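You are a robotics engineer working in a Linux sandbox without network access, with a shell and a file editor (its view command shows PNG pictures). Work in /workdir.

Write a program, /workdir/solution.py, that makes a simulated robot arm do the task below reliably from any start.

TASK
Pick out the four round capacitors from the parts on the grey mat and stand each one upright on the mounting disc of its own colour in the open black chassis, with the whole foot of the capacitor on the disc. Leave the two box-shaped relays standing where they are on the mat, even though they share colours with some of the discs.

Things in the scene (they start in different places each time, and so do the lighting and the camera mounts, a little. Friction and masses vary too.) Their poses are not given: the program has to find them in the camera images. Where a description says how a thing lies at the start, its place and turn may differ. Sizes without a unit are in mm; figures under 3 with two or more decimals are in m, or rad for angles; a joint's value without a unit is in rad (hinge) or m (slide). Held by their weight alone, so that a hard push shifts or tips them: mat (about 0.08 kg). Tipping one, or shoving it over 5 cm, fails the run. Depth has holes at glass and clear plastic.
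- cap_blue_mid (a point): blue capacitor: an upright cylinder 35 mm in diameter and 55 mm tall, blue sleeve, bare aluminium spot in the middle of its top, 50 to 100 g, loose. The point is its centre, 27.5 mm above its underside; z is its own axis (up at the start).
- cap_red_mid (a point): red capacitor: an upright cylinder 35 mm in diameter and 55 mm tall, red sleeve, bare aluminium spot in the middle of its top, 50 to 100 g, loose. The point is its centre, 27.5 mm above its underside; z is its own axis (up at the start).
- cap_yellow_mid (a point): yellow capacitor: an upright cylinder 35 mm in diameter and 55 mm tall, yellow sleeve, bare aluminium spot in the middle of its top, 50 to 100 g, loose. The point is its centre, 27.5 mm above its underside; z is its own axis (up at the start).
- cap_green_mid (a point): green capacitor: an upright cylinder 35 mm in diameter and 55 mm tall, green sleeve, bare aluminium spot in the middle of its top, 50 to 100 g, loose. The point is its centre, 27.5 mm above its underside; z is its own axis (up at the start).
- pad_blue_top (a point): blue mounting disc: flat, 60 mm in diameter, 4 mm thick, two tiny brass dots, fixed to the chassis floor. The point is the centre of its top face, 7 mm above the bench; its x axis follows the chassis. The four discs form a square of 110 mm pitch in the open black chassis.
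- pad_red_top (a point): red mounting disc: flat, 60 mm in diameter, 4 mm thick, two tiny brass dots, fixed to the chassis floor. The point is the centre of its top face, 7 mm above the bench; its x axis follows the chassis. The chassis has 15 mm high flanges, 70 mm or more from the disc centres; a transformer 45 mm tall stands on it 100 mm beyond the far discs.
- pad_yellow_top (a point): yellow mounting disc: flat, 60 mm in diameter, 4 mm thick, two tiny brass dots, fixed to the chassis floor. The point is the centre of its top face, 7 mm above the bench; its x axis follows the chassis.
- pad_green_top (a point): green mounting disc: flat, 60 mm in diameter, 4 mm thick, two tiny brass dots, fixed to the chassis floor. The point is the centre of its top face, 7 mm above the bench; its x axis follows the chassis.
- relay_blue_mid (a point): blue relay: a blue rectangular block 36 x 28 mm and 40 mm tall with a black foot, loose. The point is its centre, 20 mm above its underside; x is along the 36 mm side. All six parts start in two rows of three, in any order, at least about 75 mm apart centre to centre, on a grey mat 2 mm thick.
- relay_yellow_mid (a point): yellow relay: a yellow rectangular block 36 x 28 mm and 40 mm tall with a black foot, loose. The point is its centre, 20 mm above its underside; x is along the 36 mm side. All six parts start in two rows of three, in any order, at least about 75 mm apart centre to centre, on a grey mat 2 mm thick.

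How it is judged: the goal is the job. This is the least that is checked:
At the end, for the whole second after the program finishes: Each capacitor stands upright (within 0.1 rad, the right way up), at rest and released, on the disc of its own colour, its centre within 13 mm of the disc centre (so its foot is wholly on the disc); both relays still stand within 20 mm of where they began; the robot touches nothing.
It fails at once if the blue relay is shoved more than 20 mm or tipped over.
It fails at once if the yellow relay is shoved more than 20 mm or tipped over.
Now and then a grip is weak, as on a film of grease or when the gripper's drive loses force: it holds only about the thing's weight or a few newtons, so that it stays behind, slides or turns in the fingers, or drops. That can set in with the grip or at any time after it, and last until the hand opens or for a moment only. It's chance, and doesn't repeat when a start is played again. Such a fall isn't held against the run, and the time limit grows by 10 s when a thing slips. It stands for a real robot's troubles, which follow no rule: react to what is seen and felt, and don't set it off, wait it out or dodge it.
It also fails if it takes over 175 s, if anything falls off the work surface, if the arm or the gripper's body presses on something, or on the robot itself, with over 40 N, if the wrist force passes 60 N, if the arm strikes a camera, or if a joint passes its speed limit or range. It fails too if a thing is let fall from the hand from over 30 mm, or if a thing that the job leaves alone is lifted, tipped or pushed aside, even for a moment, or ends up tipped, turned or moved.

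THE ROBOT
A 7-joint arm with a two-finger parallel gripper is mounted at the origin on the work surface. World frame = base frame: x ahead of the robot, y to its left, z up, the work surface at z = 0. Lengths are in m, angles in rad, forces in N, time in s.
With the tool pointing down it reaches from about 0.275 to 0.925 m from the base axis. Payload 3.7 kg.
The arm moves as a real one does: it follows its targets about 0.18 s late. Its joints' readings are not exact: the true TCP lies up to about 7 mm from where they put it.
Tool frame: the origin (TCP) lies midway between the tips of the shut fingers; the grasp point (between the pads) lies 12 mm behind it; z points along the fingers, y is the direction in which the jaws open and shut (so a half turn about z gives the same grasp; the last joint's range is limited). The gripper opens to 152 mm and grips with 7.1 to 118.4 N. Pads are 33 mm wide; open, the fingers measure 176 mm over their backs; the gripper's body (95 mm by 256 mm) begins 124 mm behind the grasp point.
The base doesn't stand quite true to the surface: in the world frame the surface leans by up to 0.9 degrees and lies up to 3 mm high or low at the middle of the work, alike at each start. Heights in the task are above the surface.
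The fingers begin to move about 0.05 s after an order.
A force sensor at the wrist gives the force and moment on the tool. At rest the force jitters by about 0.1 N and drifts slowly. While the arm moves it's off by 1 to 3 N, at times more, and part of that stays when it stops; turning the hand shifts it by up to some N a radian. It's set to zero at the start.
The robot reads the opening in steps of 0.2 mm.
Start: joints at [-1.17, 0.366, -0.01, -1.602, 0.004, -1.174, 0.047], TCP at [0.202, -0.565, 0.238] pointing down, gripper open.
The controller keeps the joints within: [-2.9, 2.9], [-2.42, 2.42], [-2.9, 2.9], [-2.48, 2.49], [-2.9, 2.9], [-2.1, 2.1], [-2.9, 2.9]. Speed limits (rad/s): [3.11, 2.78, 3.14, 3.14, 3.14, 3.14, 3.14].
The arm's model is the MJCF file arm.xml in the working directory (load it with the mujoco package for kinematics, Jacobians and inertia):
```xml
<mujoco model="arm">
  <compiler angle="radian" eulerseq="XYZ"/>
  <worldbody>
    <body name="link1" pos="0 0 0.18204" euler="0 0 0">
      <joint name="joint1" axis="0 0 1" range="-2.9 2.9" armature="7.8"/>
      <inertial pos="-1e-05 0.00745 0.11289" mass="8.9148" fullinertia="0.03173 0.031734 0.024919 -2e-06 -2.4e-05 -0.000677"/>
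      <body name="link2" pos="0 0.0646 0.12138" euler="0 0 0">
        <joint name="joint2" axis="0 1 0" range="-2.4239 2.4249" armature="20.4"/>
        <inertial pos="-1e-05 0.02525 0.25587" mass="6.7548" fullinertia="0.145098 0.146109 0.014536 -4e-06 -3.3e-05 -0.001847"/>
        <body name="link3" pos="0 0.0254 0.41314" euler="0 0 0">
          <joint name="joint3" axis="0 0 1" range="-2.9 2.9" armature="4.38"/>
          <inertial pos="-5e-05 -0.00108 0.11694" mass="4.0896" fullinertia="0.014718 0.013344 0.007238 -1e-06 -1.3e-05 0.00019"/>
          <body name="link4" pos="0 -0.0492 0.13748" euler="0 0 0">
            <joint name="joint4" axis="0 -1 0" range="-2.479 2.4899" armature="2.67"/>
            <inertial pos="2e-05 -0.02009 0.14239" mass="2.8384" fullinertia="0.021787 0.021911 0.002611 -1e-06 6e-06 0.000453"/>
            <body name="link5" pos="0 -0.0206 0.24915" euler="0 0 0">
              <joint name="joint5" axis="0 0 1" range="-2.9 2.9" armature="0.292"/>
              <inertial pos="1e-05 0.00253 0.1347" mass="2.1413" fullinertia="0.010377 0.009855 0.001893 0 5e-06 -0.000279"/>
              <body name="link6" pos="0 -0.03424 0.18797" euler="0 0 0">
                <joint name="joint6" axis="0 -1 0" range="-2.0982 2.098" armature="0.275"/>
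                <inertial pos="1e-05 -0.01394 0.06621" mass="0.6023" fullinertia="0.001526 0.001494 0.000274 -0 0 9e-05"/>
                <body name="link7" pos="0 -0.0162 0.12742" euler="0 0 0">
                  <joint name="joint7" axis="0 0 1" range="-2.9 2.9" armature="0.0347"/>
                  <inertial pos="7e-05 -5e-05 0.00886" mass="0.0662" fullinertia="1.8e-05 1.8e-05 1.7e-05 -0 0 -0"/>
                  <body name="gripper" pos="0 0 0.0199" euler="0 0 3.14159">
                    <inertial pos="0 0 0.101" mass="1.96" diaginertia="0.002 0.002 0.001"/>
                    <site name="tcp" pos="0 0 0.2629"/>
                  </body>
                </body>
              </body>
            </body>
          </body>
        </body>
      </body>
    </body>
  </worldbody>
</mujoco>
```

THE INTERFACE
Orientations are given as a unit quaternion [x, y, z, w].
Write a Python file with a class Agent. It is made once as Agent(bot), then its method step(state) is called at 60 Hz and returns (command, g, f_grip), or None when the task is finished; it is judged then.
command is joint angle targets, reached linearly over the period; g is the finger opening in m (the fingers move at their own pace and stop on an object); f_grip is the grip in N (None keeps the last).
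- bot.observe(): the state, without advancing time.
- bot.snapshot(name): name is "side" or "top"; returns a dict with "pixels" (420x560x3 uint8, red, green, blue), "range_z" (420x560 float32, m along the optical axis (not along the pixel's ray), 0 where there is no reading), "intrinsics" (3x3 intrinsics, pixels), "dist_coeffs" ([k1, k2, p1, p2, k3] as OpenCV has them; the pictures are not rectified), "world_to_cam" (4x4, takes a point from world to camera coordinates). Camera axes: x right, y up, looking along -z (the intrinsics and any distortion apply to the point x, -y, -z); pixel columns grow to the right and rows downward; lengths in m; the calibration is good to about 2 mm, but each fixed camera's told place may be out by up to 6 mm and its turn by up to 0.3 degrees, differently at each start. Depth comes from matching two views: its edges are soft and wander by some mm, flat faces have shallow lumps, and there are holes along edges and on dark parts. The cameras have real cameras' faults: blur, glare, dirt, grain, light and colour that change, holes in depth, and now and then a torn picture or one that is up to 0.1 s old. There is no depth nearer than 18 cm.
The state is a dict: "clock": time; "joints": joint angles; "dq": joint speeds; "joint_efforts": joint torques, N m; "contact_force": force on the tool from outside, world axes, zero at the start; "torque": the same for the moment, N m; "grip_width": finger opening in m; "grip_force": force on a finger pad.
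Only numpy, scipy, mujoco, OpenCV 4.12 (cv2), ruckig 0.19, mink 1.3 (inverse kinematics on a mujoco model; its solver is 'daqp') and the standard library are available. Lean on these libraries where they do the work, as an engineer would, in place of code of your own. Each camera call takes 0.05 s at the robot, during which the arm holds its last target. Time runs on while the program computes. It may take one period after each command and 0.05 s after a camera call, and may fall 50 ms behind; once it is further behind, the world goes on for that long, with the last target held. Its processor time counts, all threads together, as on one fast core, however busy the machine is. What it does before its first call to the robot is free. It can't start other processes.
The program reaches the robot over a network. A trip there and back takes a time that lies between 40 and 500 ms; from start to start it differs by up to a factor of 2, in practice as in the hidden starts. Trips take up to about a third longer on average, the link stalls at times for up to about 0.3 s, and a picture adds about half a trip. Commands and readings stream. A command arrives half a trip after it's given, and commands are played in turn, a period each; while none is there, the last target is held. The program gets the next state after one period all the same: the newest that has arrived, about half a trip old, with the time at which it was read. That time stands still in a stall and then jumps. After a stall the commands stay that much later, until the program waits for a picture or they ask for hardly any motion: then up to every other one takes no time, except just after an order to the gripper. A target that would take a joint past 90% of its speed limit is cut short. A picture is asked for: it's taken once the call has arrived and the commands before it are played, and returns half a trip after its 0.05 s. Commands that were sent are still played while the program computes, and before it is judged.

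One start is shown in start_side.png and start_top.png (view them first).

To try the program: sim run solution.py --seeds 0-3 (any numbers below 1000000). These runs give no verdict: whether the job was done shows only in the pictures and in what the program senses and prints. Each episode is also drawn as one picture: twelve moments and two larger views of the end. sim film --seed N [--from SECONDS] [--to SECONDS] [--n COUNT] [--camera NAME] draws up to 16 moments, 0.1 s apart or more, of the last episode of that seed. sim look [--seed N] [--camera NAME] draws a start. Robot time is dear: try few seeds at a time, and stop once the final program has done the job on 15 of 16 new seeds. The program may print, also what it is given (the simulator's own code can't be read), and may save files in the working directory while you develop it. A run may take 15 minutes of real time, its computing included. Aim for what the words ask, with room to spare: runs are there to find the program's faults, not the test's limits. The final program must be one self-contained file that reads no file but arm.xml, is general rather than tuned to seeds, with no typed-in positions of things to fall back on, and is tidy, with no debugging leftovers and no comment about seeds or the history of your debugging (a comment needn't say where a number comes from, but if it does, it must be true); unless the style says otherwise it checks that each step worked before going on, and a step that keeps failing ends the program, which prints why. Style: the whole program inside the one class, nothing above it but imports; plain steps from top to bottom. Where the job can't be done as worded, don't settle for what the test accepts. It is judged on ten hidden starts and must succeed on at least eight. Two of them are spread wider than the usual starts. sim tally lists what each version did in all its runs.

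View /workdir/start_side.png

View /workdir/start_top.png

```bash
cd /workdir; ls -la; cat arm.xml | head -5; sim --help; nproc
```

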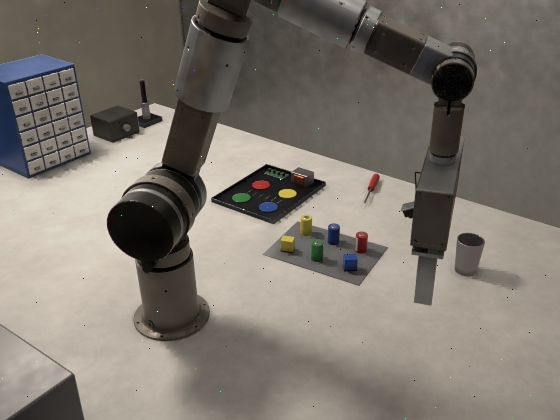

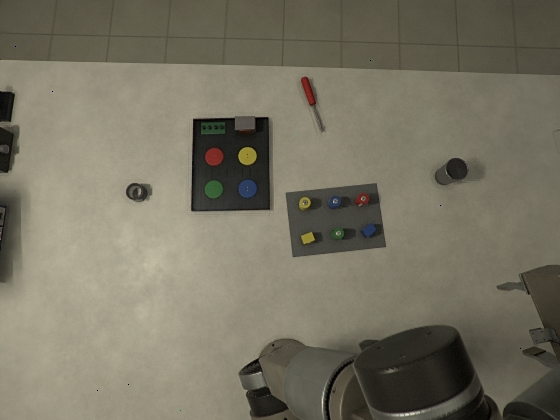

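```text
total 540
drwxr-xr-x  3 agent agent   4096 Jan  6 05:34 .
drwxr-xr-x 23 root  root    4096 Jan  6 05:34 ..
-rw-r--r--  1 agent agent   2421 Jan  1  1970 arm.xml
drwxr-xr-x  2 agent agent   4096 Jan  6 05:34 pics
-rw-r--r--  1 agent agent 252855 Jan  1  1970 start_side.png
-rw-r--r--  1 agent agent 281028 Jan  1  1970 start_top.png
<mujoco model="arm">
  <compiler angle="radian" eulerseq="XYZ"/>
  <worldbody>
    <body name="link1" pos="0 0 0.18204" euler="0 0 0">
      <joint name="joint1" axis="0 0 1" range="-2.9 2.9" armature="7.8"/>
usage: sim [-h] {run,look,film,tally} ...

positional arguments:
  {run,look,film,tally}

options:
  -h, --help            show this help message and exit
4
```

```bash
cd /workdir; sim run --help; sim look --help; sim film --help; ls pics
mkdir -p data; cat > probe.py <<'E'
import numpy as np, pickle, time
class Agent:
    def __init__(s,bot):
        s.bot=bot; s.n=0
        st=bot.observe(); print(st)
        d=[]
        for i in range(4):
            for n in("top","side"):
                d.append((n,bot.snapshot(n))); print(bot.observe()['clock'])
        k=d[0][1]; print({a:k[a] for a in k if a not in('pixels','range_z')})
        k=d[1][1]; print({a:k[a] for a in k if a not in('pixels','range_z')})
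        pickle.dump(d,open('data/p%d.pkl'%int(time.time()*1000),'wb'))
    def step(s,st):
        return None
E
sim run probe.py --seeds 0-5; ls data pics
```

```text
usage: sim run [-h] [--seeds SEEDS] [--film] program

positional arguments:
  program

options:
  -h, --help     show this help message and exit
  --seeds SEEDS
  --film
usage: sim look [-h] [--seed SEED] [--camera CAMERA]

options:
  -h, --help       show this help message and exit
  --seed SEED
  --camera CAMERA
usage: sim film [-h] [--seed SEED] [--from START] [--to STOP] [--n N]
                [--camera CAMERA]

options:
  -h, --help       show this help message and exit
  --seed SEED
  --from START
  --to STOP
  --n N
  --camera CAMERA
seed 0: ran (4.19 s)
  peaks (forces smoothed over 0.04 s; joint_speed as a share of its limit): {'wrist_N': 0.04, 'joint_speed': 0.0}
  printed:
    {'clock': 0.0, 'joints': array([-1.17022078,  0.36684649, -0.01001127, -1.60258113,  0.00402519,
           -1.17372315,  0.04680995]), 'dq': array([-1.32363965e-03, -5.60917160e-04, -1.13957845e-03,  6.63005851e-05,
            1.37328290e-04,  1.95529586e-03,  2.72150868e-04]), 'joint_efforts': array([ 5.46067154e-01, -4.90260269e+01, -2.00254185e+00,  2.15223274e+01,
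           -1.09778527e+00,  5.67705832e-02,  3.77052621e-03]), 'contact_force': array([0., 0., 0.]), 'torque': array([-0.00136607, -0.00088362, -0.00205479]), 'grip_force': 0.0, 'grip_width': 0.15249000000000001}
    0.2667
    0.625
    0.975
    1.3583
    1.7083
    2.0833
    2.425
    2.7917
    {'intrinsics': array([[378.09916667,   0.        , 283.57166667],
           [  0.        , 377.62083333, 209.75083333],
           [  0.        ,   0.        ,   1.        ]]), 'dist_coeffs': array([-0.0562 ,  0.06441,  0.0006 ,  0.00081, -0.02084]), 'world_to_cam': array([[-7.30022749e-03, -9.99973011e-01, -8.27536378e-04,
             5.37128452e-04],
           [ 9.88405887e-01, -7.34128782e-03,  1.51657202e-01,
            -5.01492004e-01],
           [-1.51659184e-01,  2.89190251e-04,  9.88432804e-01,
            -1.11699929e+00],
           [ 0.00000000e+00,  0.00000000e+00,  0.00000000e+00,
             1.00000000e+00]])}
    {'intrinsics': array([[618.8875,   0.    , 287.8125],
           [  0.    , 618.8875, 217.2875],
           [  0.    ,   0.    ,   1.    ]]), 'dist_coeffs': array([0.0956, 0.    , 0.    , 0.    , 0.    ]), 'world_to_cam': array([[ 0.60381764, -0.79711661, -0.00306137, -0.30330503],
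           [ 0.40753218,  0.30540134,  0.86060882, -0.24333083],
           [-0.68507064, -0.52089839,  0.50925739, -1.5221493 ],
           [ 0.        ,  0.        ,  0.        ,  1.        ]])}
seed 1: ran (3.7 s)
  peaks (forces smoothed over 0.04 s; joint_speed as a share of its limit): {'wrist_N': 0.04, 'joint_speed': 0.0}
  printed:
    {'clock': 0.0, 'joints': array([-1.17021433,  0.3668524 , -0.01002026, -1.60258755,  0.00402702,
           -1.17370611,  0.04679721]), 'dq': array([-1.12859466e-03, -6.55727262e-05,  1.40516224e-03,  1.22017717e-03,
            3.04756222e-04,  9.42860098e-04,  6.54279551e-04]), 'joint_efforts': array([ 5.46602345e-01, -4.90220446e+01, -2.00062740e+00,  2.15270679e+01,
           -1.09423787e+00,  5.83000756e-02,  3.70817368e-03]), 'contact_force': array([0., 0., 0.]), 'torque': array([ 0.00202768, -0.00463924,  0.00137257]), 'grip_force': 0.0, 'grip_width': 0.15249000000000001}
    0.2
    0.5167
    0.8167
    1.1083
    1.4083
    1.725
    2.025
    2.3
    {'intrinsics': array([[378.09916667,   0.        , 283.57166667],
           [  0.        , 377.62083333, 209.75083333],
           [  0.        ,   0.        ,   1.        ]]), 'dist_coeffs': array([-0.0562 ,  0.06441,  0.0006 ,  0.00081, -0.02084]), 'world_to_cam': array([[-0.01996736, -0.99977819, -0.00669865,  0.0219119 ],
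           [ 0.98689391, -0.02078224,  0.1600266 , -0.49715166],
           [-0.16013032, -0.00341554,  0.98708997, -1.1364518 ],
           [ 0.        ,  0.        ,  0.        ,  1.        ]])}
    {'intrinsics': array([[618.8875,   0.    , 287.8125],
           [  0.    , 618.8875, 217.2875],
           [  0.    ,   0.    ,   1.    ]]), 'dist_coeffs': array([0.0956, 0.    , 0.    , 0.    , 0.    ]), 'world_to_cam': array([[ 0.58752141, -0.80850746, -0.03367901, -0.2843533 ],
           [ 0.43465728,  0.2802011 ,  0.85589742, -0.25855803],
           [-0.68256255, -0.51749689,  0.5160478 , -1.52386969],
           [ 0.        ,  0.        ,  0.        ,  1.        ]])}
seed 2: ran (5.01 s)
  peaks (forces smoothed over 0.04 s; joint_speed as a share of its limit): {'wrist_N': 0.04, 'joint_speed': 0.0}
  printed:
    {'clock': 0.0, 'joints': array([-1.17020566,  0.36685262, -0.01001611, -1.60258173,  0.00402   ,
           -1.17370094,  0.0468015 ]), 'dq': array([ 0.00084163,  0.0004666 ,  0.00076439, -0.00090609,  0.0001401 ,
            0.00026229,  0.00024198]), 'joint_efforts': array([ 5.45995311e-01, -4.90256999e+01, -2.00657930e+00,  2.15222839e+01,
           -1.09669427e+00,  5.70408581e-02, -5.36989577e-04]), 'contact_force': array([0., 0., 0.]), 'torque': array([ 0.00051066,  0.00266417, -0.00145101]), 'grip_force': 0.0, 'grip_width': 0.15249000000000001}
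    0.325
    0.775
    1.2417
    1.7083
    2.125
    2.6167
    3.1167
    3.55
    {'intrinsics': array([[378.09916667,   0.        , 283.57166667],
           [  0.        , 377.62083333, 209.75083333],
           [  0.        ,   0.        ,   1.        ]]), 'dist_coeffs': array([-0.0562 ,  0.06441,  0.0006 ,  0.00081, -0.02084]), 'world_to_cam': array([[ 0.01480785, -0.99958982,  0.02451364, -0.00970274],
           [ 0.98770818,  0.01843835,  0.15521782, -0.50441139],
           [-0.15560614,  0.02191388,  0.98757608, -1.14232709],
           [ 0.        ,  0.        ,  0.        ,  1.        ]])}
    {'intrinsics': array([[618.8875,   0.    , 287.8125],
           [  0.    , 618.8875, 217.2875],
           [  0.    ,   0.    ,   1.    ]]), 'dist_coeffs': array([0.0956, 0.    , 0.    , 0.    , 0.    ]), 'world_to_cam': array([[ 0.5913488 , -0.80641348, -0.00197272, -0.30593293],
           [ 0.42002159,  0.30591474,  0.85439922, -0.26227109],
           [-0.68839557, -0.50607654,  0.51961339, -1.53277886],
           [ 0.        ,  0.        ,  0.        ,  1.        ]])}
seed 3: ran (3.72 s)
  peaks (forces smoothed over 0.04 s; joint_speed as a share of its limit): {'wrist_N': 0.04, 'joint_speed': 0.0}
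  printed:
    {'clock': 0.0, 'joints': array([-1.17021191,  0.36685146, -0.01002255, -1.60258247,  0.00403569,
           -1.1737095 ,  0.04680354]), 'dq': array([ 1.45397106e-04,  7.29843496e-04, -2.98160242e-04, -5.95534938e-04,
           -5.06101776e-04, -8.81136583e-04,  6.80395637e-05]), 'joint_efforts': array([ 5.50038411e-01, -4.90239993e+01, -2.00450017e+00,  2.15186471e+01,
           -1.09679781e+00,  5.93523003e-02,  4.53930227e-03]), 'contact_force': array([0., 0., 0.]), 'torque': array([-0.00134951, -0.00187606, -0.00286883]), 'grip_force': 0.0, 'grip_width': 0.15249000000000001}
    0.2167
    0.5167
    0.8167
    1.1167
    1.425
    1.7167
    2.025
    2.325
    {'intrinsics': array([[378.09916667,   0.        , 283.57166667],
           [  0.        , 377.62083333, 209.75083333],
           [  0.        ,   0.        ,   1.        ]]), 'dist_coeffs': array([-0.0562 ,  0.06441,  0.0006 ,  0.00081, -0.02084]), 'world_to_cam': array([[ 0.02307694, -0.99968353, -0.01001465,  0.01222326],
           [ 0.99182711,  0.02163593,  0.12574131, -0.48289789],
           [-0.12548484, -0.01283453,  0.99201252, -1.15572263],
           [ 0.        ,  0.        ,  0.        ,  1.        ]])}
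    {'intrinsics': array([[618.8875,   0.    , 287.8125],
           [  0.    , 618.8875, 217.2875],
           [  0.    ,   0.    ,   1.    ]]), 'dist_coeffs': array([0.0956, 0.    , 0.    , 0.    , 0.    ]), 'world_to_cam': array([[ 0.59092364, -0.80672545,  0.00181887, -0.29582016],
           [ 0.40766219,  0.30055523,  0.86225176, -0.24926035],
           [-0.69614711, -0.50878346,  0.50647665, -1.51883857],
           [ 0.        ,  0.        ,  0.        ,  1.        ]])}
seed 4: ran (3.69 s)
  peaks (forces smoothed over 0.04 s; joint_speed as a share of its limit): {'wrist_N': 0.04, 'joint_speed': 0.0}
  printed:
    {'clock': 0.0, 'joints': array([-1.17021281,  0.36685267, -0.01001793, -1.6025773 ,  0.00402836,
           -1.17370994,  0.04678955]), 'dq': array([-3.75472558e-04, -6.00824356e-04, -6.47280257e-04,  3.80869900e-04,
            5.45429742e-06, -3.36759768e-04,  6.45812854e-05]), 'joint_efforts': array([ 5.47424438e-01, -4.90289228e+01, -2.00595544e+00,  2.15230143e+01,
           -1.09860942e+00,  6.22835099e-02, -1.50170768e-03]), 'contact_force': array([0., 0., 0.]), 'torque': array([ 0.00532861, -0.00382723,  0.00572232]), 'grip_force': 0.0, 'grip_width': 0.15249000000000001}
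    0.225
    0.5
    0.8167
    1.125
    1.425
    1.7167
    2.0167
    2.3167
    {'intrinsics': array([[378.09916667,   0.        , 283.57166667],
           [  0.        , 377.62083333, 209.75083333],
           [  0.        ,   0.        ,   1.        ]]), 'dist_coeffs': array([-0.0562 ,  0.06441,  0.0006 ,  0.00081, -0.02084]), 'world_to_cam': array([[ 0.01160932, -0.99979623, -0.01651408,  0.01087788],
           [ 0.98677055,  0.00878414,  0.16188492, -0.50109105],
           [-0.16170687, -0.01817498,  0.98667145, -1.13869986],
           [ 0.        ,  0.        ,  0.        ,  1.        ]])}
    {'intrinsics': array([[618.8875,   0.    , 287.8125],
           [  0.    , 618.8875, 217.2875],
           [  0.    ,   0.    ,   1.    ]]), 'dist_coeffs': array([0.0956, 0.    , 0.    , 0.    , 0.    ]), 'world_to_cam': array([[ 0.61666159, -0.78714377, -0.01153971, -0.29507971],
           [ 0.41726671,  0.31439339,  0.85266951, -0.24641977],
           [-0.66754548, -0.53062368,  0.52232322, -1.54240408],
           [ 0.        ,  0.        ,  0.        ,  1.        ]])}
seed 5: ran (4.53 s)
  peaks (forces smoothed over 0.04 s; joint_speed as a share of its limit): {'wrist_N': 0.04, 'joint_speed': 0.0}
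  printed:
    {'clock': 0.0, 'joints': array([-1.17021142,  0.36684584, -0.01001961, -1.60259229,  0.00402958,
           -1.17371804,  0.0467876 ]), 'dq': array([-6.44045338e-04, -1.19084712e-03,  3.70658501e-04,  4.55080978e-05,
            8.18239484e-05, -1.75181768e-03, -7.08743140e-04]), 'joint_efforts': array([ 5.49085457e-01, -4.90298900e+01, -2.00230558e+00,  2.15168140e+01,
           -1.09932804e+00,  5.60518537e-02,  5.39565346e-03]), 'contact_force': array([0., 0., 0.]), 'torque': array([-0.00045033,  0.00120539,  0.00193225]), 'grip_force': 0.0, 'grip_width': 0.15249000000000001}
    0.2833
    0.675
    1.0833
    1.475
    1.8667
    2.3167
    2.7333
    3.125
    {'intrinsics': array([[378.09916667,   0.        , 283.57166667],
           [  0.        , 377.62083333, 209.75083333],
           [  0.        ,   0.        ,   1.        ]]), 'dist_coeffs': array([-0.0562 ,  0.06441,  0.0006 ,  0.00081, -0.02084]), 'world_to_cam': array([[-0.0158392 , -0.99977419,  0.01416615,  0.00771578],
           [ 0.98894669, -0.01357558,  0.14764872, -0.49118031],
           [-0.14742306,  0.01634821,  0.98893841, -1.13254374],
           [ 0.        ,  0.        ,  0.        ,  1.        ]])}
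    {'intrinsics': array([[618.8875,   0.    , 287.8125],
           [  0.    , 618.8875, 217.2875],
           [  0.    ,   0.    ,   1.    ]]), 'dist_coeffs': array([0.0956, 0.    , 0.    , 0.    , 0.    ]), 'world_to_cam': array([[ 0.58433103, -0.81075026, -0.03523157, -0.27997875],
           [ 0.4266576 ,  0.26999482,  0.86317211, -0.2783687 ],
           [-0.69030467, -0.51941006,  0.50367911, -1.535478  ],
           [ 0.        ,  0.        ,  0.        ,  1.        ]])}
6 run
data:
p1799213676649.pkl
p1799213677191.pkl
p1799213677248.pkl
p1799213678838.pkl
p1799213684503.pkl
p1799213684773.pkl

pics:
```

```bash
cd /workdir; cat > v.py <<'E'
import pickle,glob,cv2,numpy as np
fs=sorted(glob.glob('data/p*.pkl'))
rows=[];rs=[]
for f in fs:
    d=pickle.load(open(f,'rb'))
    k=d[0][1]
    im=k['pixels'][80:290,150:430]
    z=k['range_z'][80:290,150:430]
    K=k['intrinsics'];u,v=np.meshgrid(np.arange(560.),np.arange(420.))
    n=cv2.undistortPoints(np.stack([u,v],-1).reshape(-1,1,2),K,k['dist_coeffs']).reshape(420,560,2)
    Z=k['range_z'];P=np.stack([n[...,0]*Z,-n[...,1]*Z,-Z,np.ones_like(Z)],-1)@np.linalg.inv(k['world_to_cam']).T
    h=P[80:290,150:430,2]
    c=cv2.applyColorMap(np.clip((h+.015)/.085*255,0,255).astype('u1'),cv2.COLORMAP_JET);c[z==0]=0
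    rows.append(cv2.resize(np.hstack([im[...,::-1],c]),None,fx=3,fy=3,interpolation=cv2.INTER_NEAREST))
    rs.append(cv2.resize(d[1][1]['pixels'][140:310,180:430,::-1],None,fx=3,fy=3,interpolation=cv2.INTER_CUBIC))
cv2.imwrite('a.png',np.vstack(rows[:3]));cv2.imwrite('b.png',np.vstack(rows[3:]))
cv2.imwrite('c.png',np.vstack([np.hstack(rs[i:i+2]) for i in (0,2,4)]))
E
python v.py
```

View /workdir/a.png

View /workdir/b.png

View /workdir/c.png

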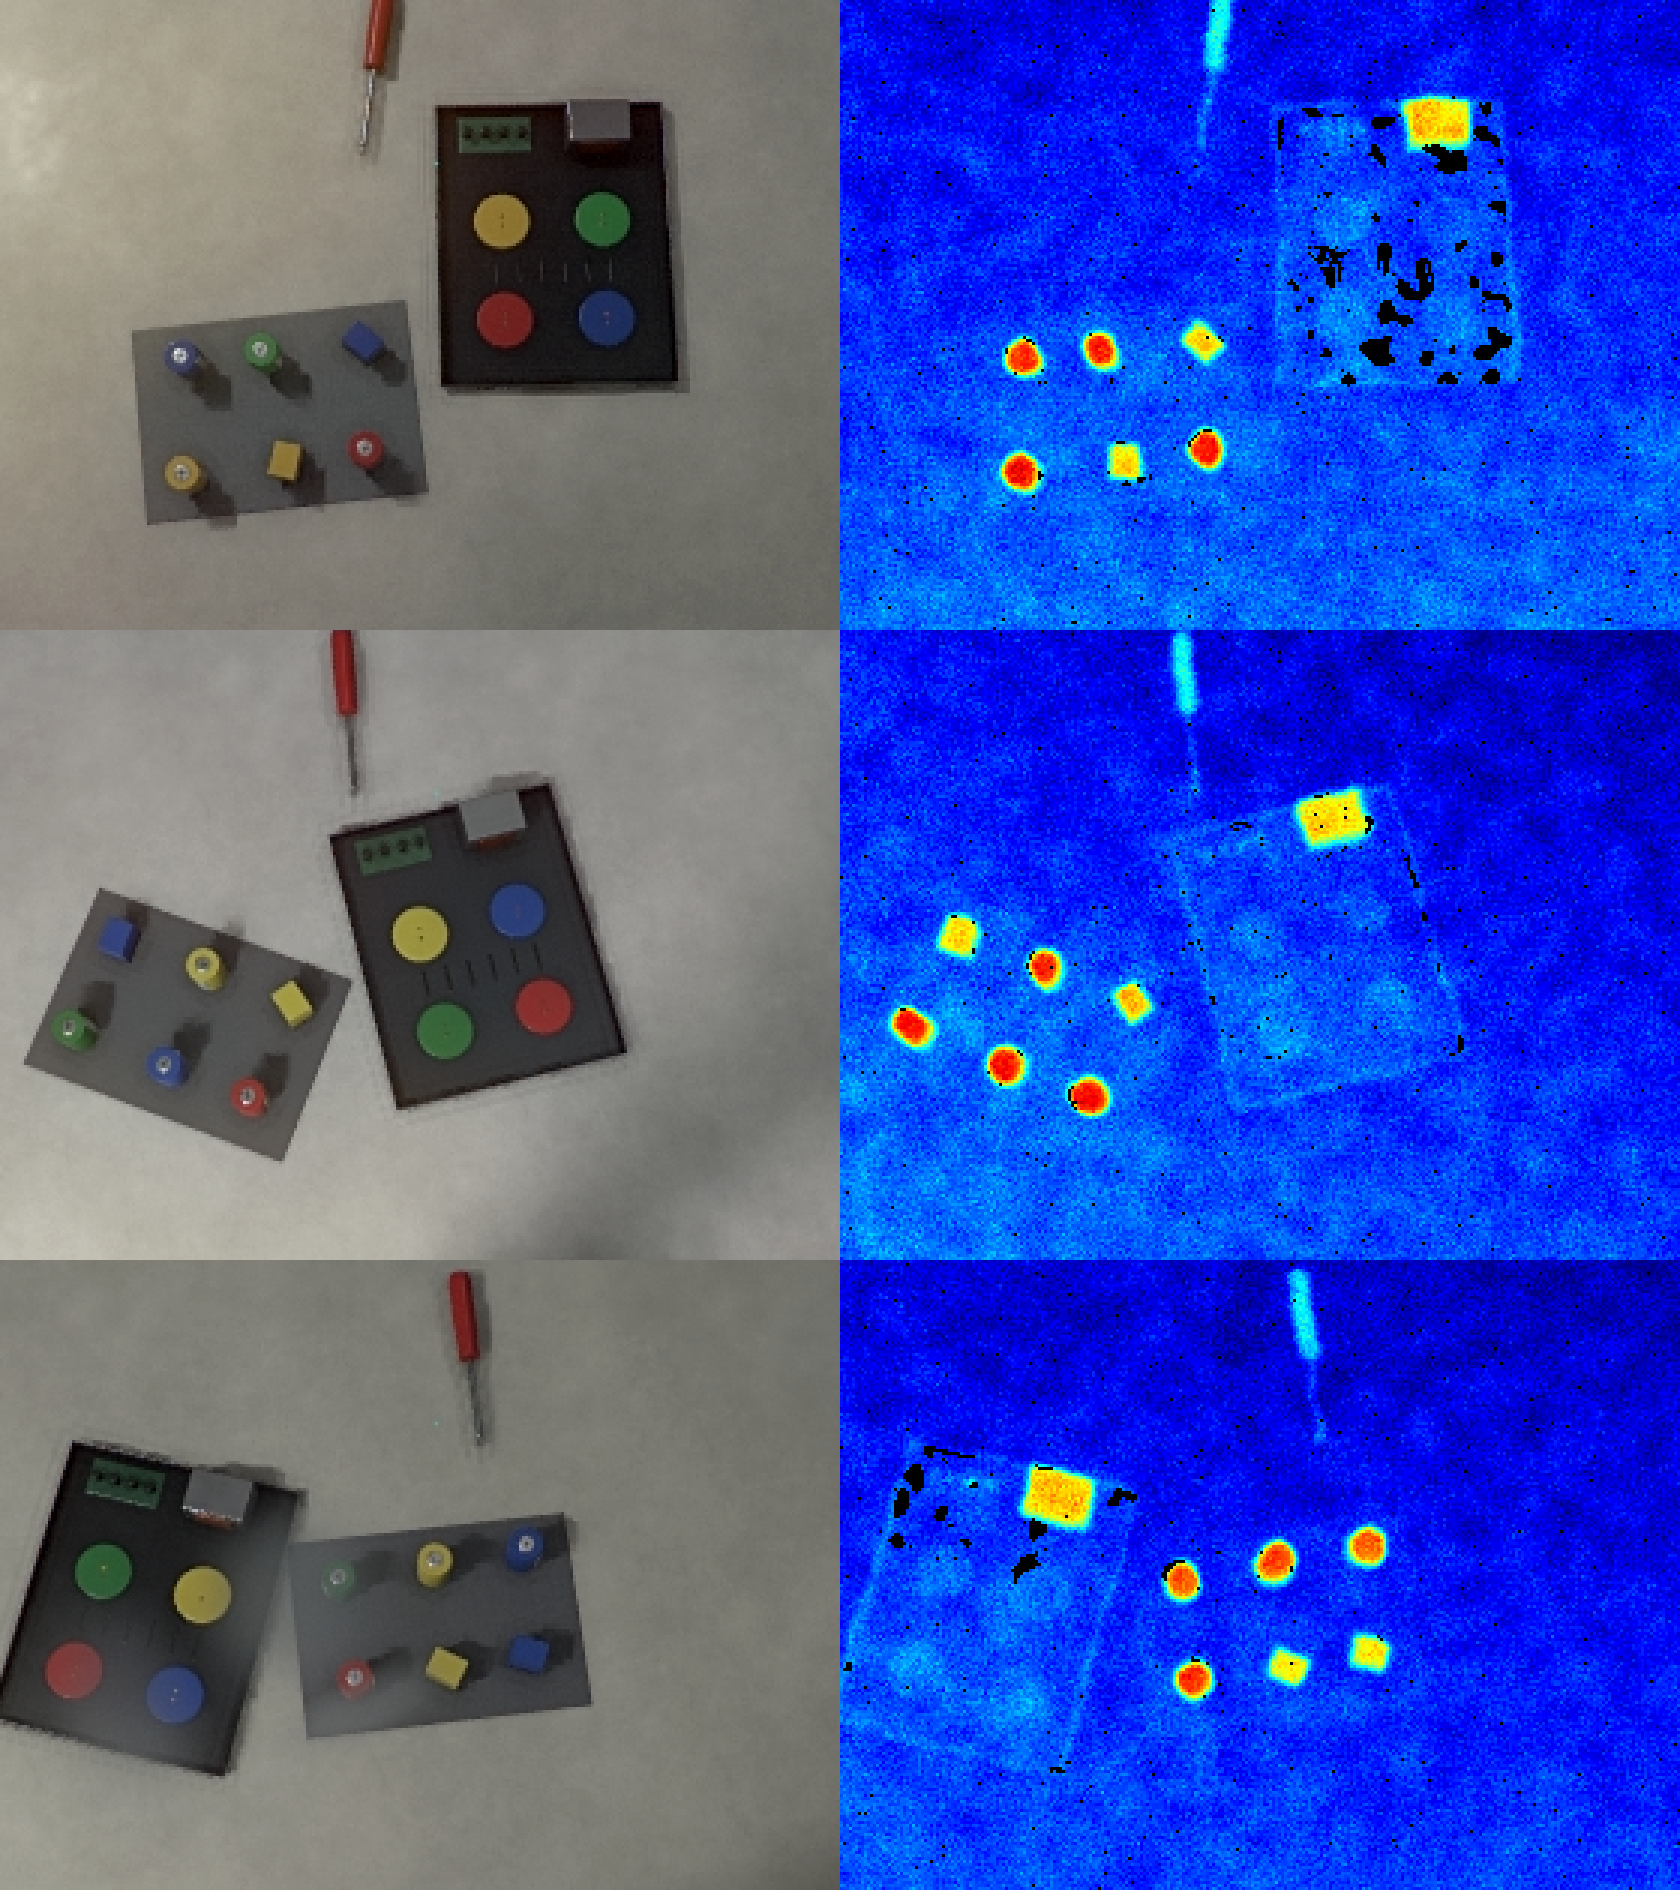

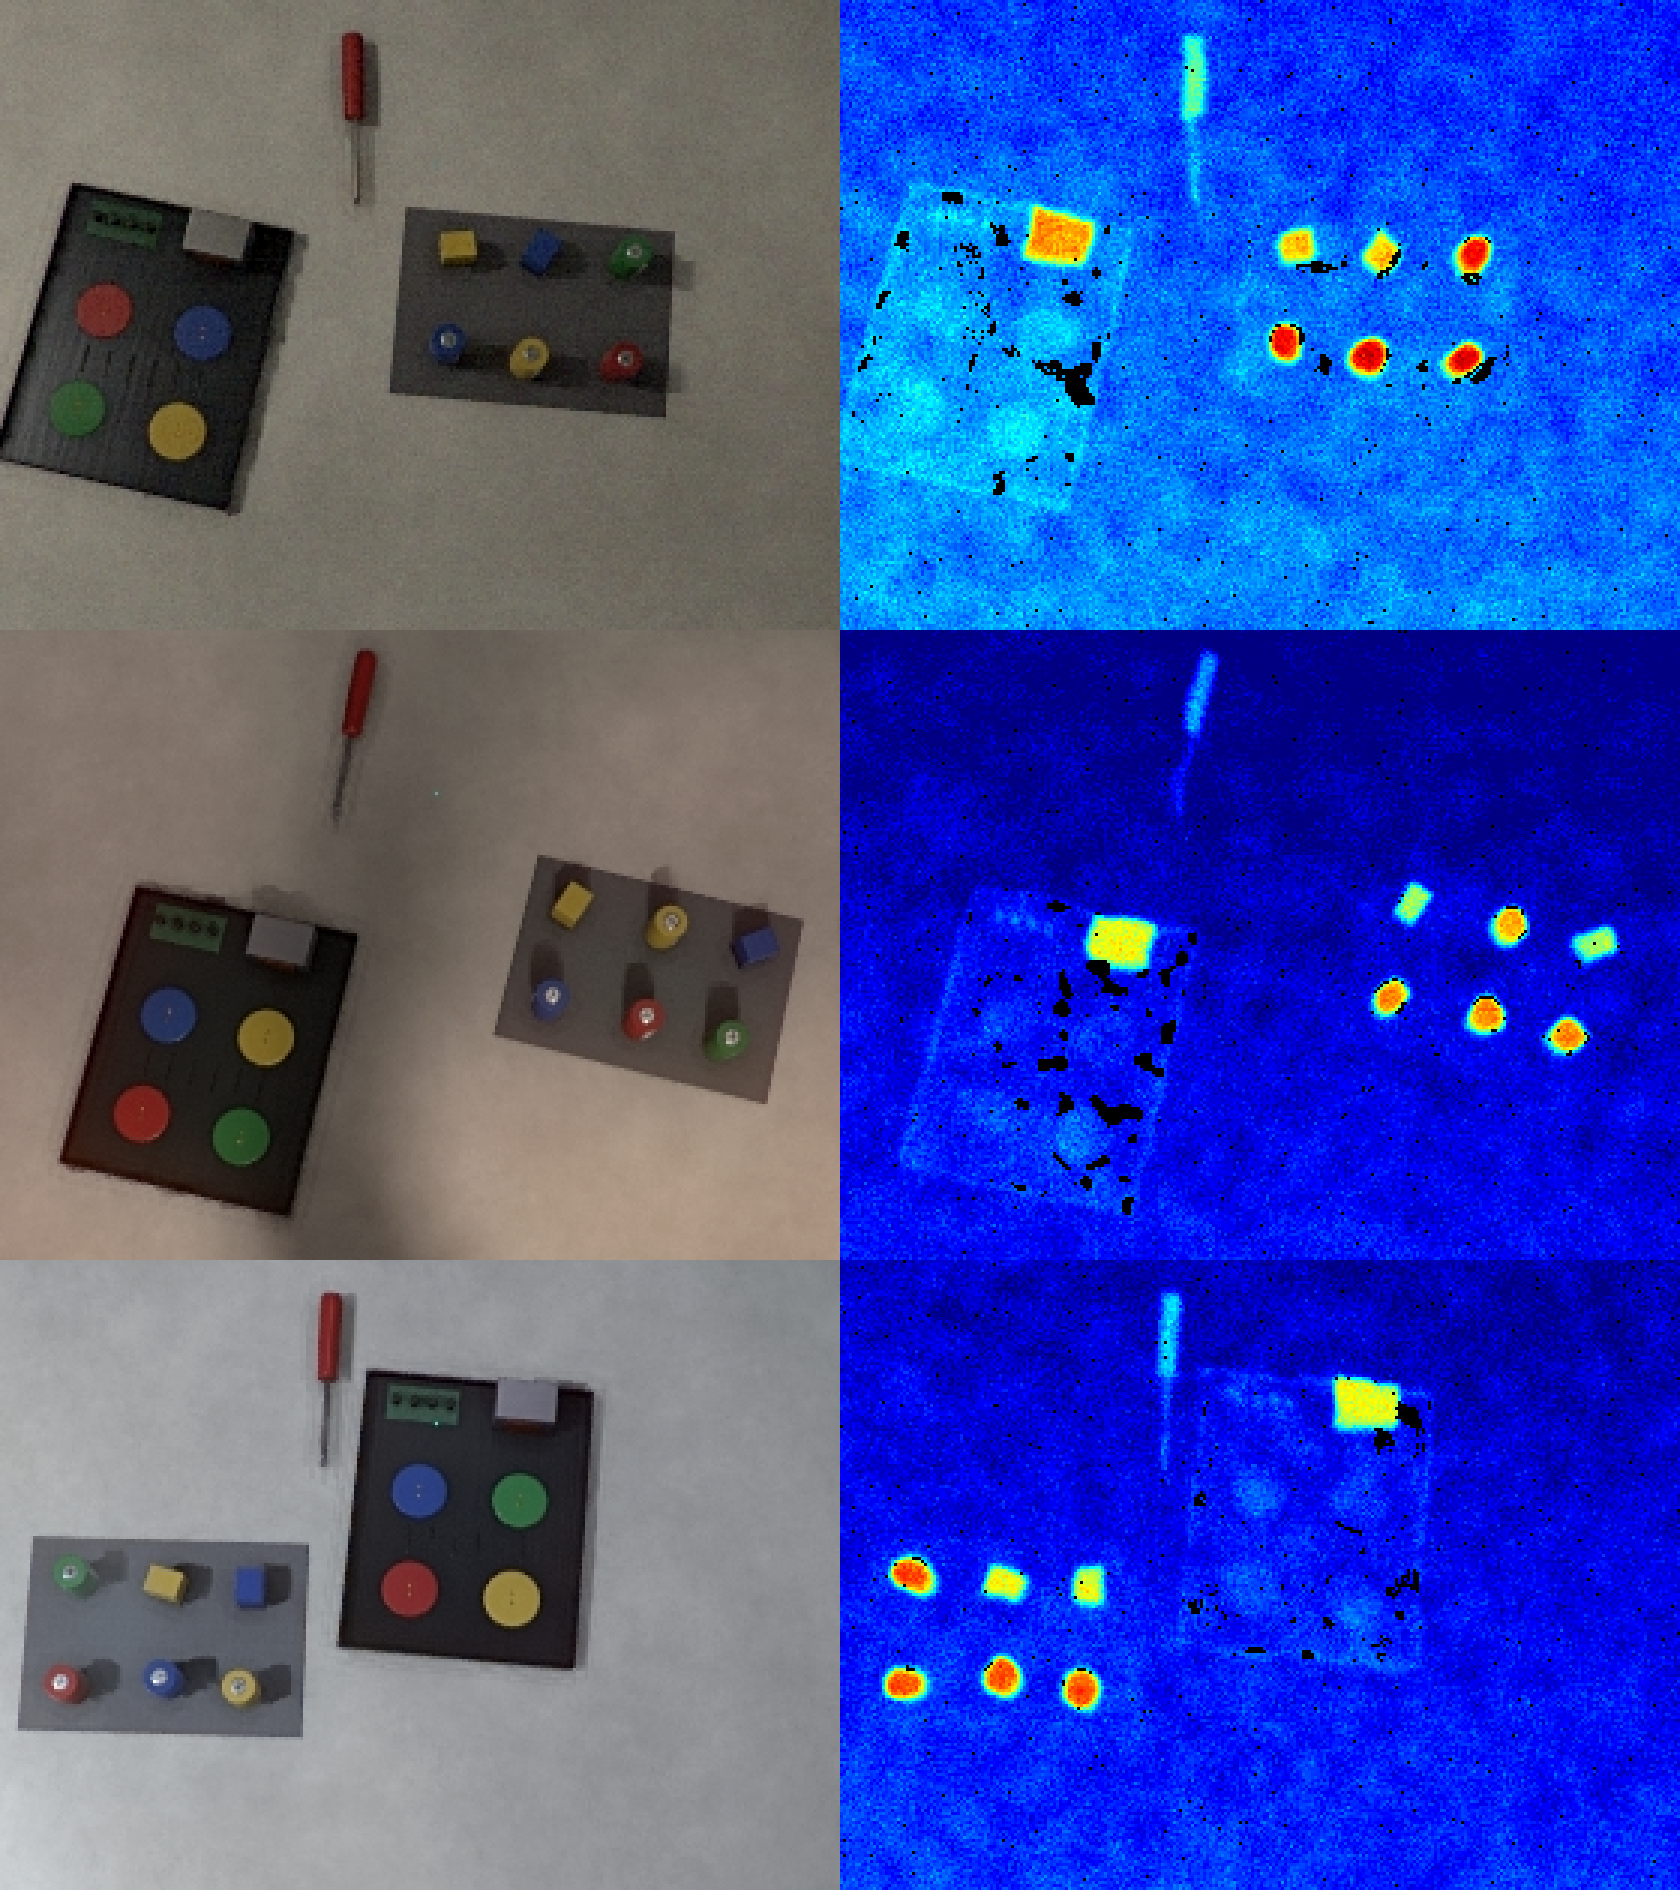

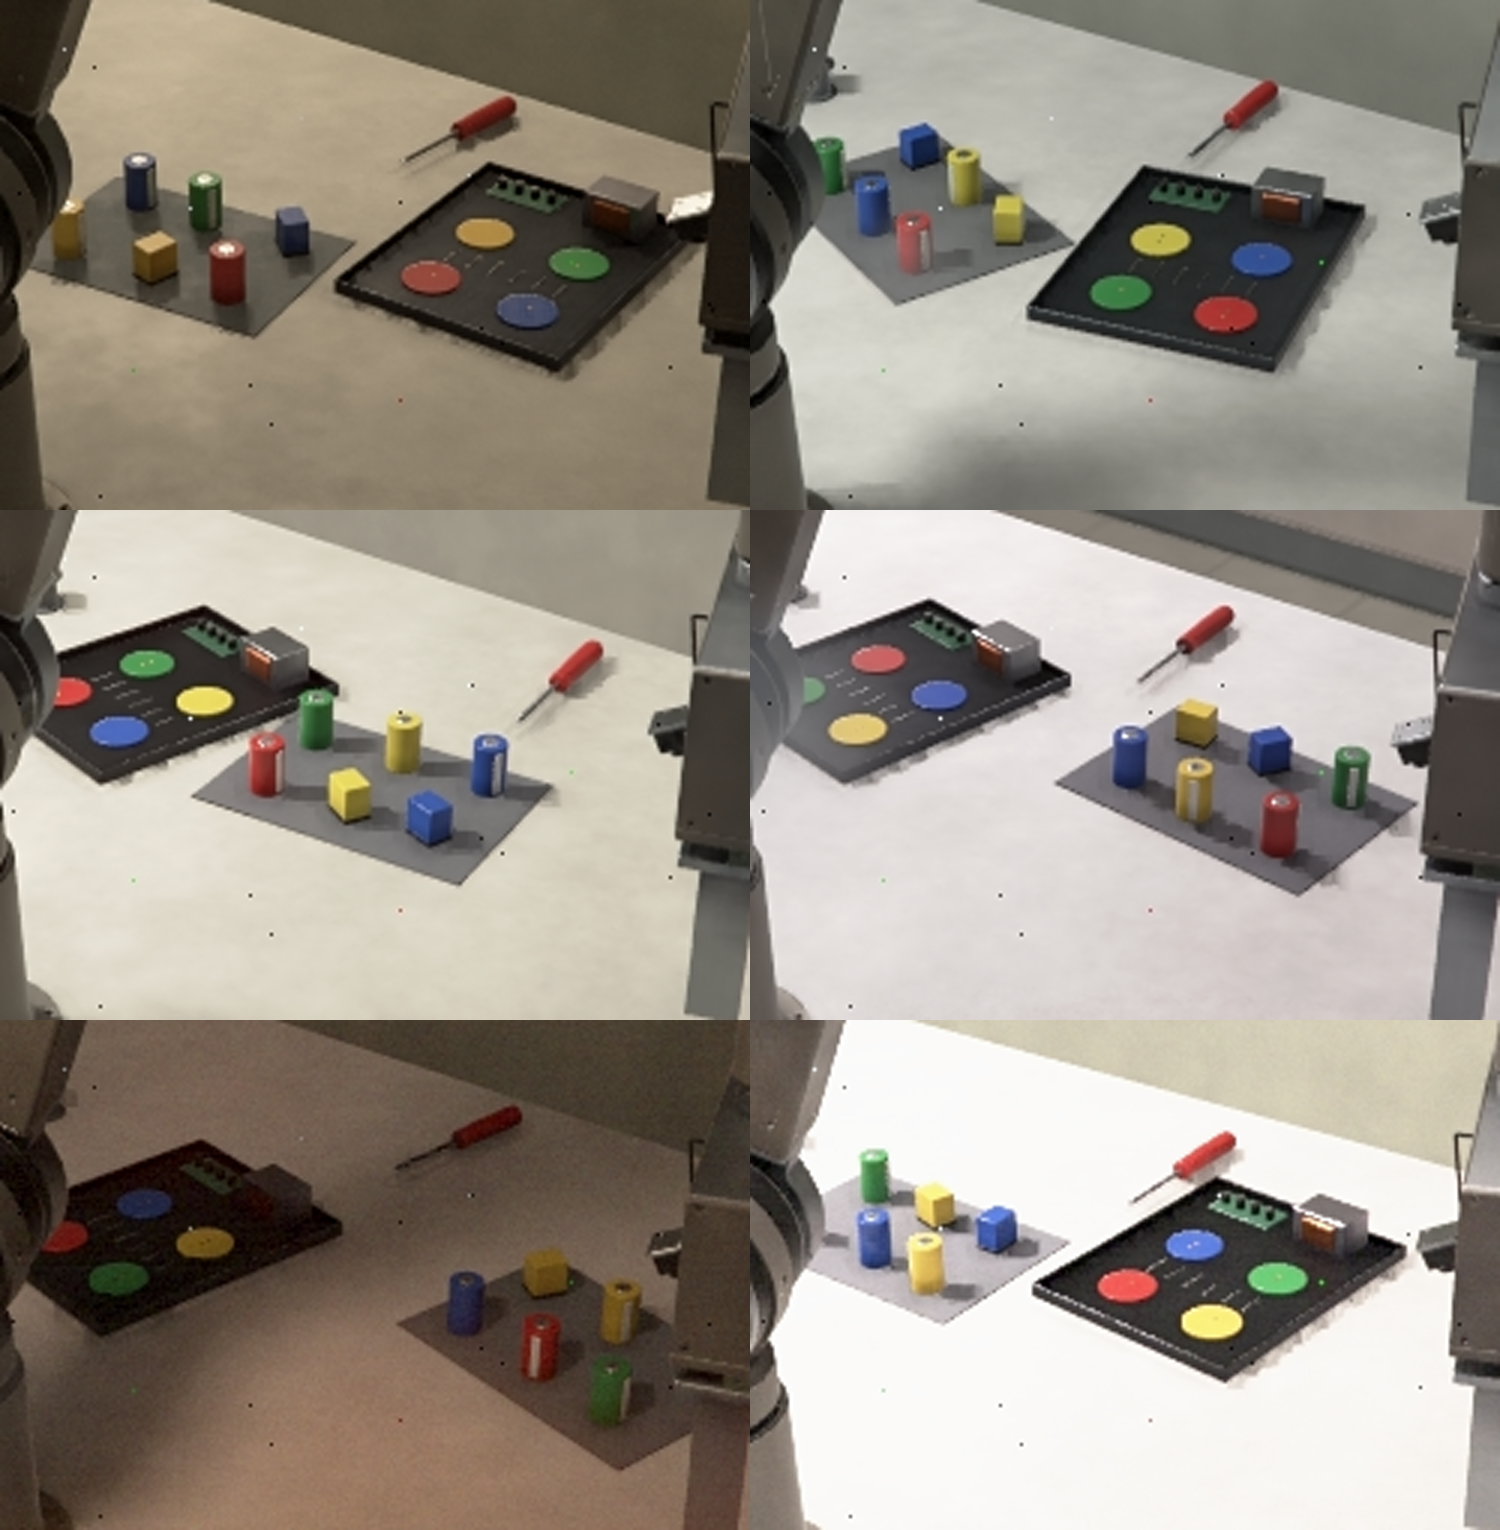

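```bash
cd /workdir; cat > v2.py <<'E'
import pickle,glob,cv2,numpy as np
from scipy import ndimage as ni
fs=sorted(glob.glob('data/p*.pkl'))
rows=[]
for f in fs:
    d=pickle.load(open(f,'rb'))
    k=d[0][1]
    K=k['intrinsics'];u,v=np.meshgrid(np.arange(560.),np.arange(420.))
    n=cv2.undistortPoints(np.stack([u,v],-1).reshape(-1,1,2),K,k['dist_coeffs']).reshape(420,560,2)
    Z=k['range_z'];P=(np.stack([n[...,0]*Z,-n[...,1]*Z,-Z,np.ones_like(Z)],-1)@np.linalg.inv(k['world_to_cam']).T)[...,:3]
    r=np.hypot(P[...,0],P[...,1]);ok=(Z>0)&(r>.27)&(r<.85)&(P[...,0]>.2)&(abs(P[...,1])<.5)
    m=ok&(abs(P[...,2])<.025)
    for t in(.008,.005,.004):
        c=np.linalg.lstsq(np.c_[P[m][:,:2],np.ones(m.sum())],P[m][:,2],rcond=None)[0];h=P[...,2]-P[...,:2]@c[:2]-c[2];m=ok&(abs(h)<t)
    print(np.linalg.inv(k['world_to_cam'])[:3,3].round(3),'plane',c.round(4),h[m].std(), [ (np.abs(d[i][1]['pixels'].astype(float)-k['pixels']).mean().round(1),(d[i][1]['range_z']-Z)[m&(d[i][1]['range_z']>0)].std().round(4),np.abs(d[i][1]['world_to_cam']-k['world_to_cam']).max()) for i in(2,4,6)])
    im=k['pixels']/np.median(k['pixels'][m],0)
    lab,N=ni.label(ok&(h>.025));t=[];t2=[]
    for i in range(1,N+1):
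        b=lab==i
        if 50<b.sum()<200:
            y,x=map(int,ni.center_of_mass(b));c=im[b].mean(0)
            hs=cv2.cvtColor(c[None,None].astype('f4'),cv2.COLOR_RGB2HSV)[0,0]
            print('  ',b.sum(),P[b].mean(0).round(3),np.percentile(h[b],80).round(4),hs.round(2))
            t.append(cv2.resize(k['pixels'][y-12:y+13,x-12:x+13,::-1],None,fx=6,fy=6,interpolation=0))
            ch=im.max(2)-im.min(2);ch=ch[y-12:y+13,x-12:x+13];t2.append(cv2.resize(np.repeat((ch/ch.max()*255).astype('u1')[...,None],3,2),None,fx=6,fy=6,interpolation=0))
    rows.append(np.hstack(t[:6]+t2[:6]))
cv2.imwrite('a.png',np.vstack(rows))
E
python v2.py
```

View /workdir/a.png

```text
[0.334 0.008 1.207] plane [-0.0136 -0.0007  0.0078] 0.002038460209069888 [(np.float64(1.4), np.float32(0.0033), np.float64(0.0)), (np.float64(1.5), np.float32(0.0032), np.float64(0.0)), (np.float64(1.5), np.float32(0.0032), np.float64(0.0))]
   129 [ 0.603 -0.493  0.061] 0.08 [2.7994e+02 3.0000e-02 5.5000e-01]
   90 [0.532 0.066 0.037] 0.0417 [231.78   0.51   0.82]
   109 [0.519 0.171 0.048] 0.0565 [120.39   0.23   0.9 ]
   112 [0.509 0.251 0.048] 0.0552 [2.3644e+02 2.3000e-01 9.0000e-01]
   107 [0.418 0.058 0.05 ] 0.056 [355.89   0.44   0.86]
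   95 [0.405 0.142 0.038] 0.0393 [42.84  0.54  1.11]
   125 [0.391 0.247 0.05 ] 0.0565 [40.97  0.36  1.05]
   198 [ 0.306 -0.498  0.445] 0.4753 [37.18  0.08  0.45]
[0.309 0.008 1.201] plane [-0.0152  0.0081  0.0077] 0.002060333224225447 [(np.float64(1.0), np.float32(0.0032), np.float64(0.0)), (np.float64(1.0), np.float32(0.0033), np.float64(0.0)), (np.float64(1.0), np.float32(0.0032), np.float64(0.0))]
   84 [ 0.662 -0.496  0.055] 0.0802 [1.9837e+02 7.0000e-02 5.5000e-01]
   115 [0.595 0.309 0.038] 0.0404 [229.85   0.53   0.76]
   107 [0.557 0.215 0.047] 0.055 [56.27  0.41  0.96]
   92 [0.519 0.125 0.039] 0.0431 [55.84  0.53  1.1 ]
   126 [0.496 0.353 0.049] 0.0552 [110.28   0.3    0.69]
   129 [0.454 0.255 0.05 ] 0.0553 [225.5    0.43   0.82]
   129 [0.421 0.168 0.05 ] 0.0559 [3.81 0.46 0.86]
[ 0.326 -0.003  1.18 ] plane [-0.0143  0.0056  0.0054] 0.0020127565987591266 [(np.float64(1.0), np.float32(0.0032), np.float64(0.0)), (np.float64(1.0), np.float32(0.0032), np.float64(0.0)), (np.float64(1.0), np.float32(0.0032), np.float64(0.0))]
   135 [ 0.608 -0.133  0.042] 0.0548 [227.12   0.48   0.79]
   143 [ 0.592 -0.038  0.045] 0.0566 [52.1   0.38  0.94]
   109 [0.572 0.057 0.045] 0.0544 [1.7377e+02 1.4000e-01 7.4000e-01]
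   101 [ 0.499 -0.134  0.035] 0.0419 [225.9    0.65   0.85]
   101 [ 0.485 -0.05   0.035] 0.0403 [52.55  0.46  1.09]
   123 [0.471 0.045 0.046] 0.0564 [3.4822e+02 2.7000e-01 8.8000e-01]
[0.321 0.025 1.207] plane [-0.0097  0.005   0.0105] 0.00204651190637092 [(np.float64(4.5), np.float32(0.0032), np.float64(0.0)), (np.float64(3.7), np.float32(0.0032), np.float64(0.0)), (np.float64(4.9), np.float32(0.0032), np.float64(0.0))]
   96 [ 0.662 -0.058  0.04 ] 0.0396 [47.27  0.6   1.03]
   84 [ 0.656 -0.147  0.039] 0.0394 [226.02   0.71   0.7 ]
   111 [ 0.654 -0.244  0.05 ] 0.0563 [131.23   0.37   0.57]
   99 [ 0.554 -0.045  0.052] 0.0543 [225.48   0.5    0.67]
   121 [ 0.54  -0.131  0.053] 0.0572 [46.09  0.47  0.87]
   102 [ 0.54  -0.232  0.051] 0.0573 [358.05   0.55   0.65]
   90 [ 0.203 -0.312  0.746] 0.7479 [2.1479e+02 3.0000e-02 4.7000e-01]
[ 0.31  -0.005  1.205] plane [-0.0176  0.0033  0.0011] 0.0020503701280186995 [(np.float64(2.8), np.float32(0.0033), np.float64(0.0)), (np.float64(4.7), np.float32(0.0033), np.float64(0.0)), (np.float64(5.9), np.float32(0.0033), np.float64(0.0))]
   87 [ 0.633 -0.165  0.026] 0.041 [51.66  0.55  0.98]
   163 [ 0.61  -0.482  0.05 ] 0.08 [3.1922e+02 8.0000e-02 5.9000e-01]
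   111 [ 0.605 -0.264  0.037] 0.0555 [51.09  0.41  0.93]
   99 [ 0.59  -0.36   0.026] 0.0409 [233.65   0.54   0.73]
   99 [ 0.526 -0.138  0.039] 0.0562 [229.73   0.38   0.88]
   115 [ 0.507 -0.238  0.04 ] 0.0567 [0.92 0.4  0.88]
   109 [ 0.488 -0.321  0.039] 0.056 [111.56   0.25   0.7 ]
[0.319 0.02  1.192] plane [-0.0134  0.0031  0.0029] 0.002038732781412267 [(np.float64(0.9), np.float32(0.0032), np.float64(0.0)), (np.float64(0.9), np.float32(0.0032), np.float64(0.0)), (np.float64(0.9), np.float32(0.0032), np.float64(0.0))]
   132 [0.573 0.34  0.044] 0.0571 [139.72   0.23   0.74]
   106 [0.566 0.247 0.034] 0.0424 [46.58  0.46  1.03]
   97 [0.562 0.159 0.032] 0.04 [227.47   0.58   0.84]
   124 [0.466 0.245 0.045] 0.0552 [225.97   0.4    0.84]
   119 [0.46  0.345 0.044] 0.0547 [3.5874e+02 3.3000e-01 8.8000e-01]
   132 [0.452 0.165 0.044] 0.055 [46.39  0.34  0.93]
```

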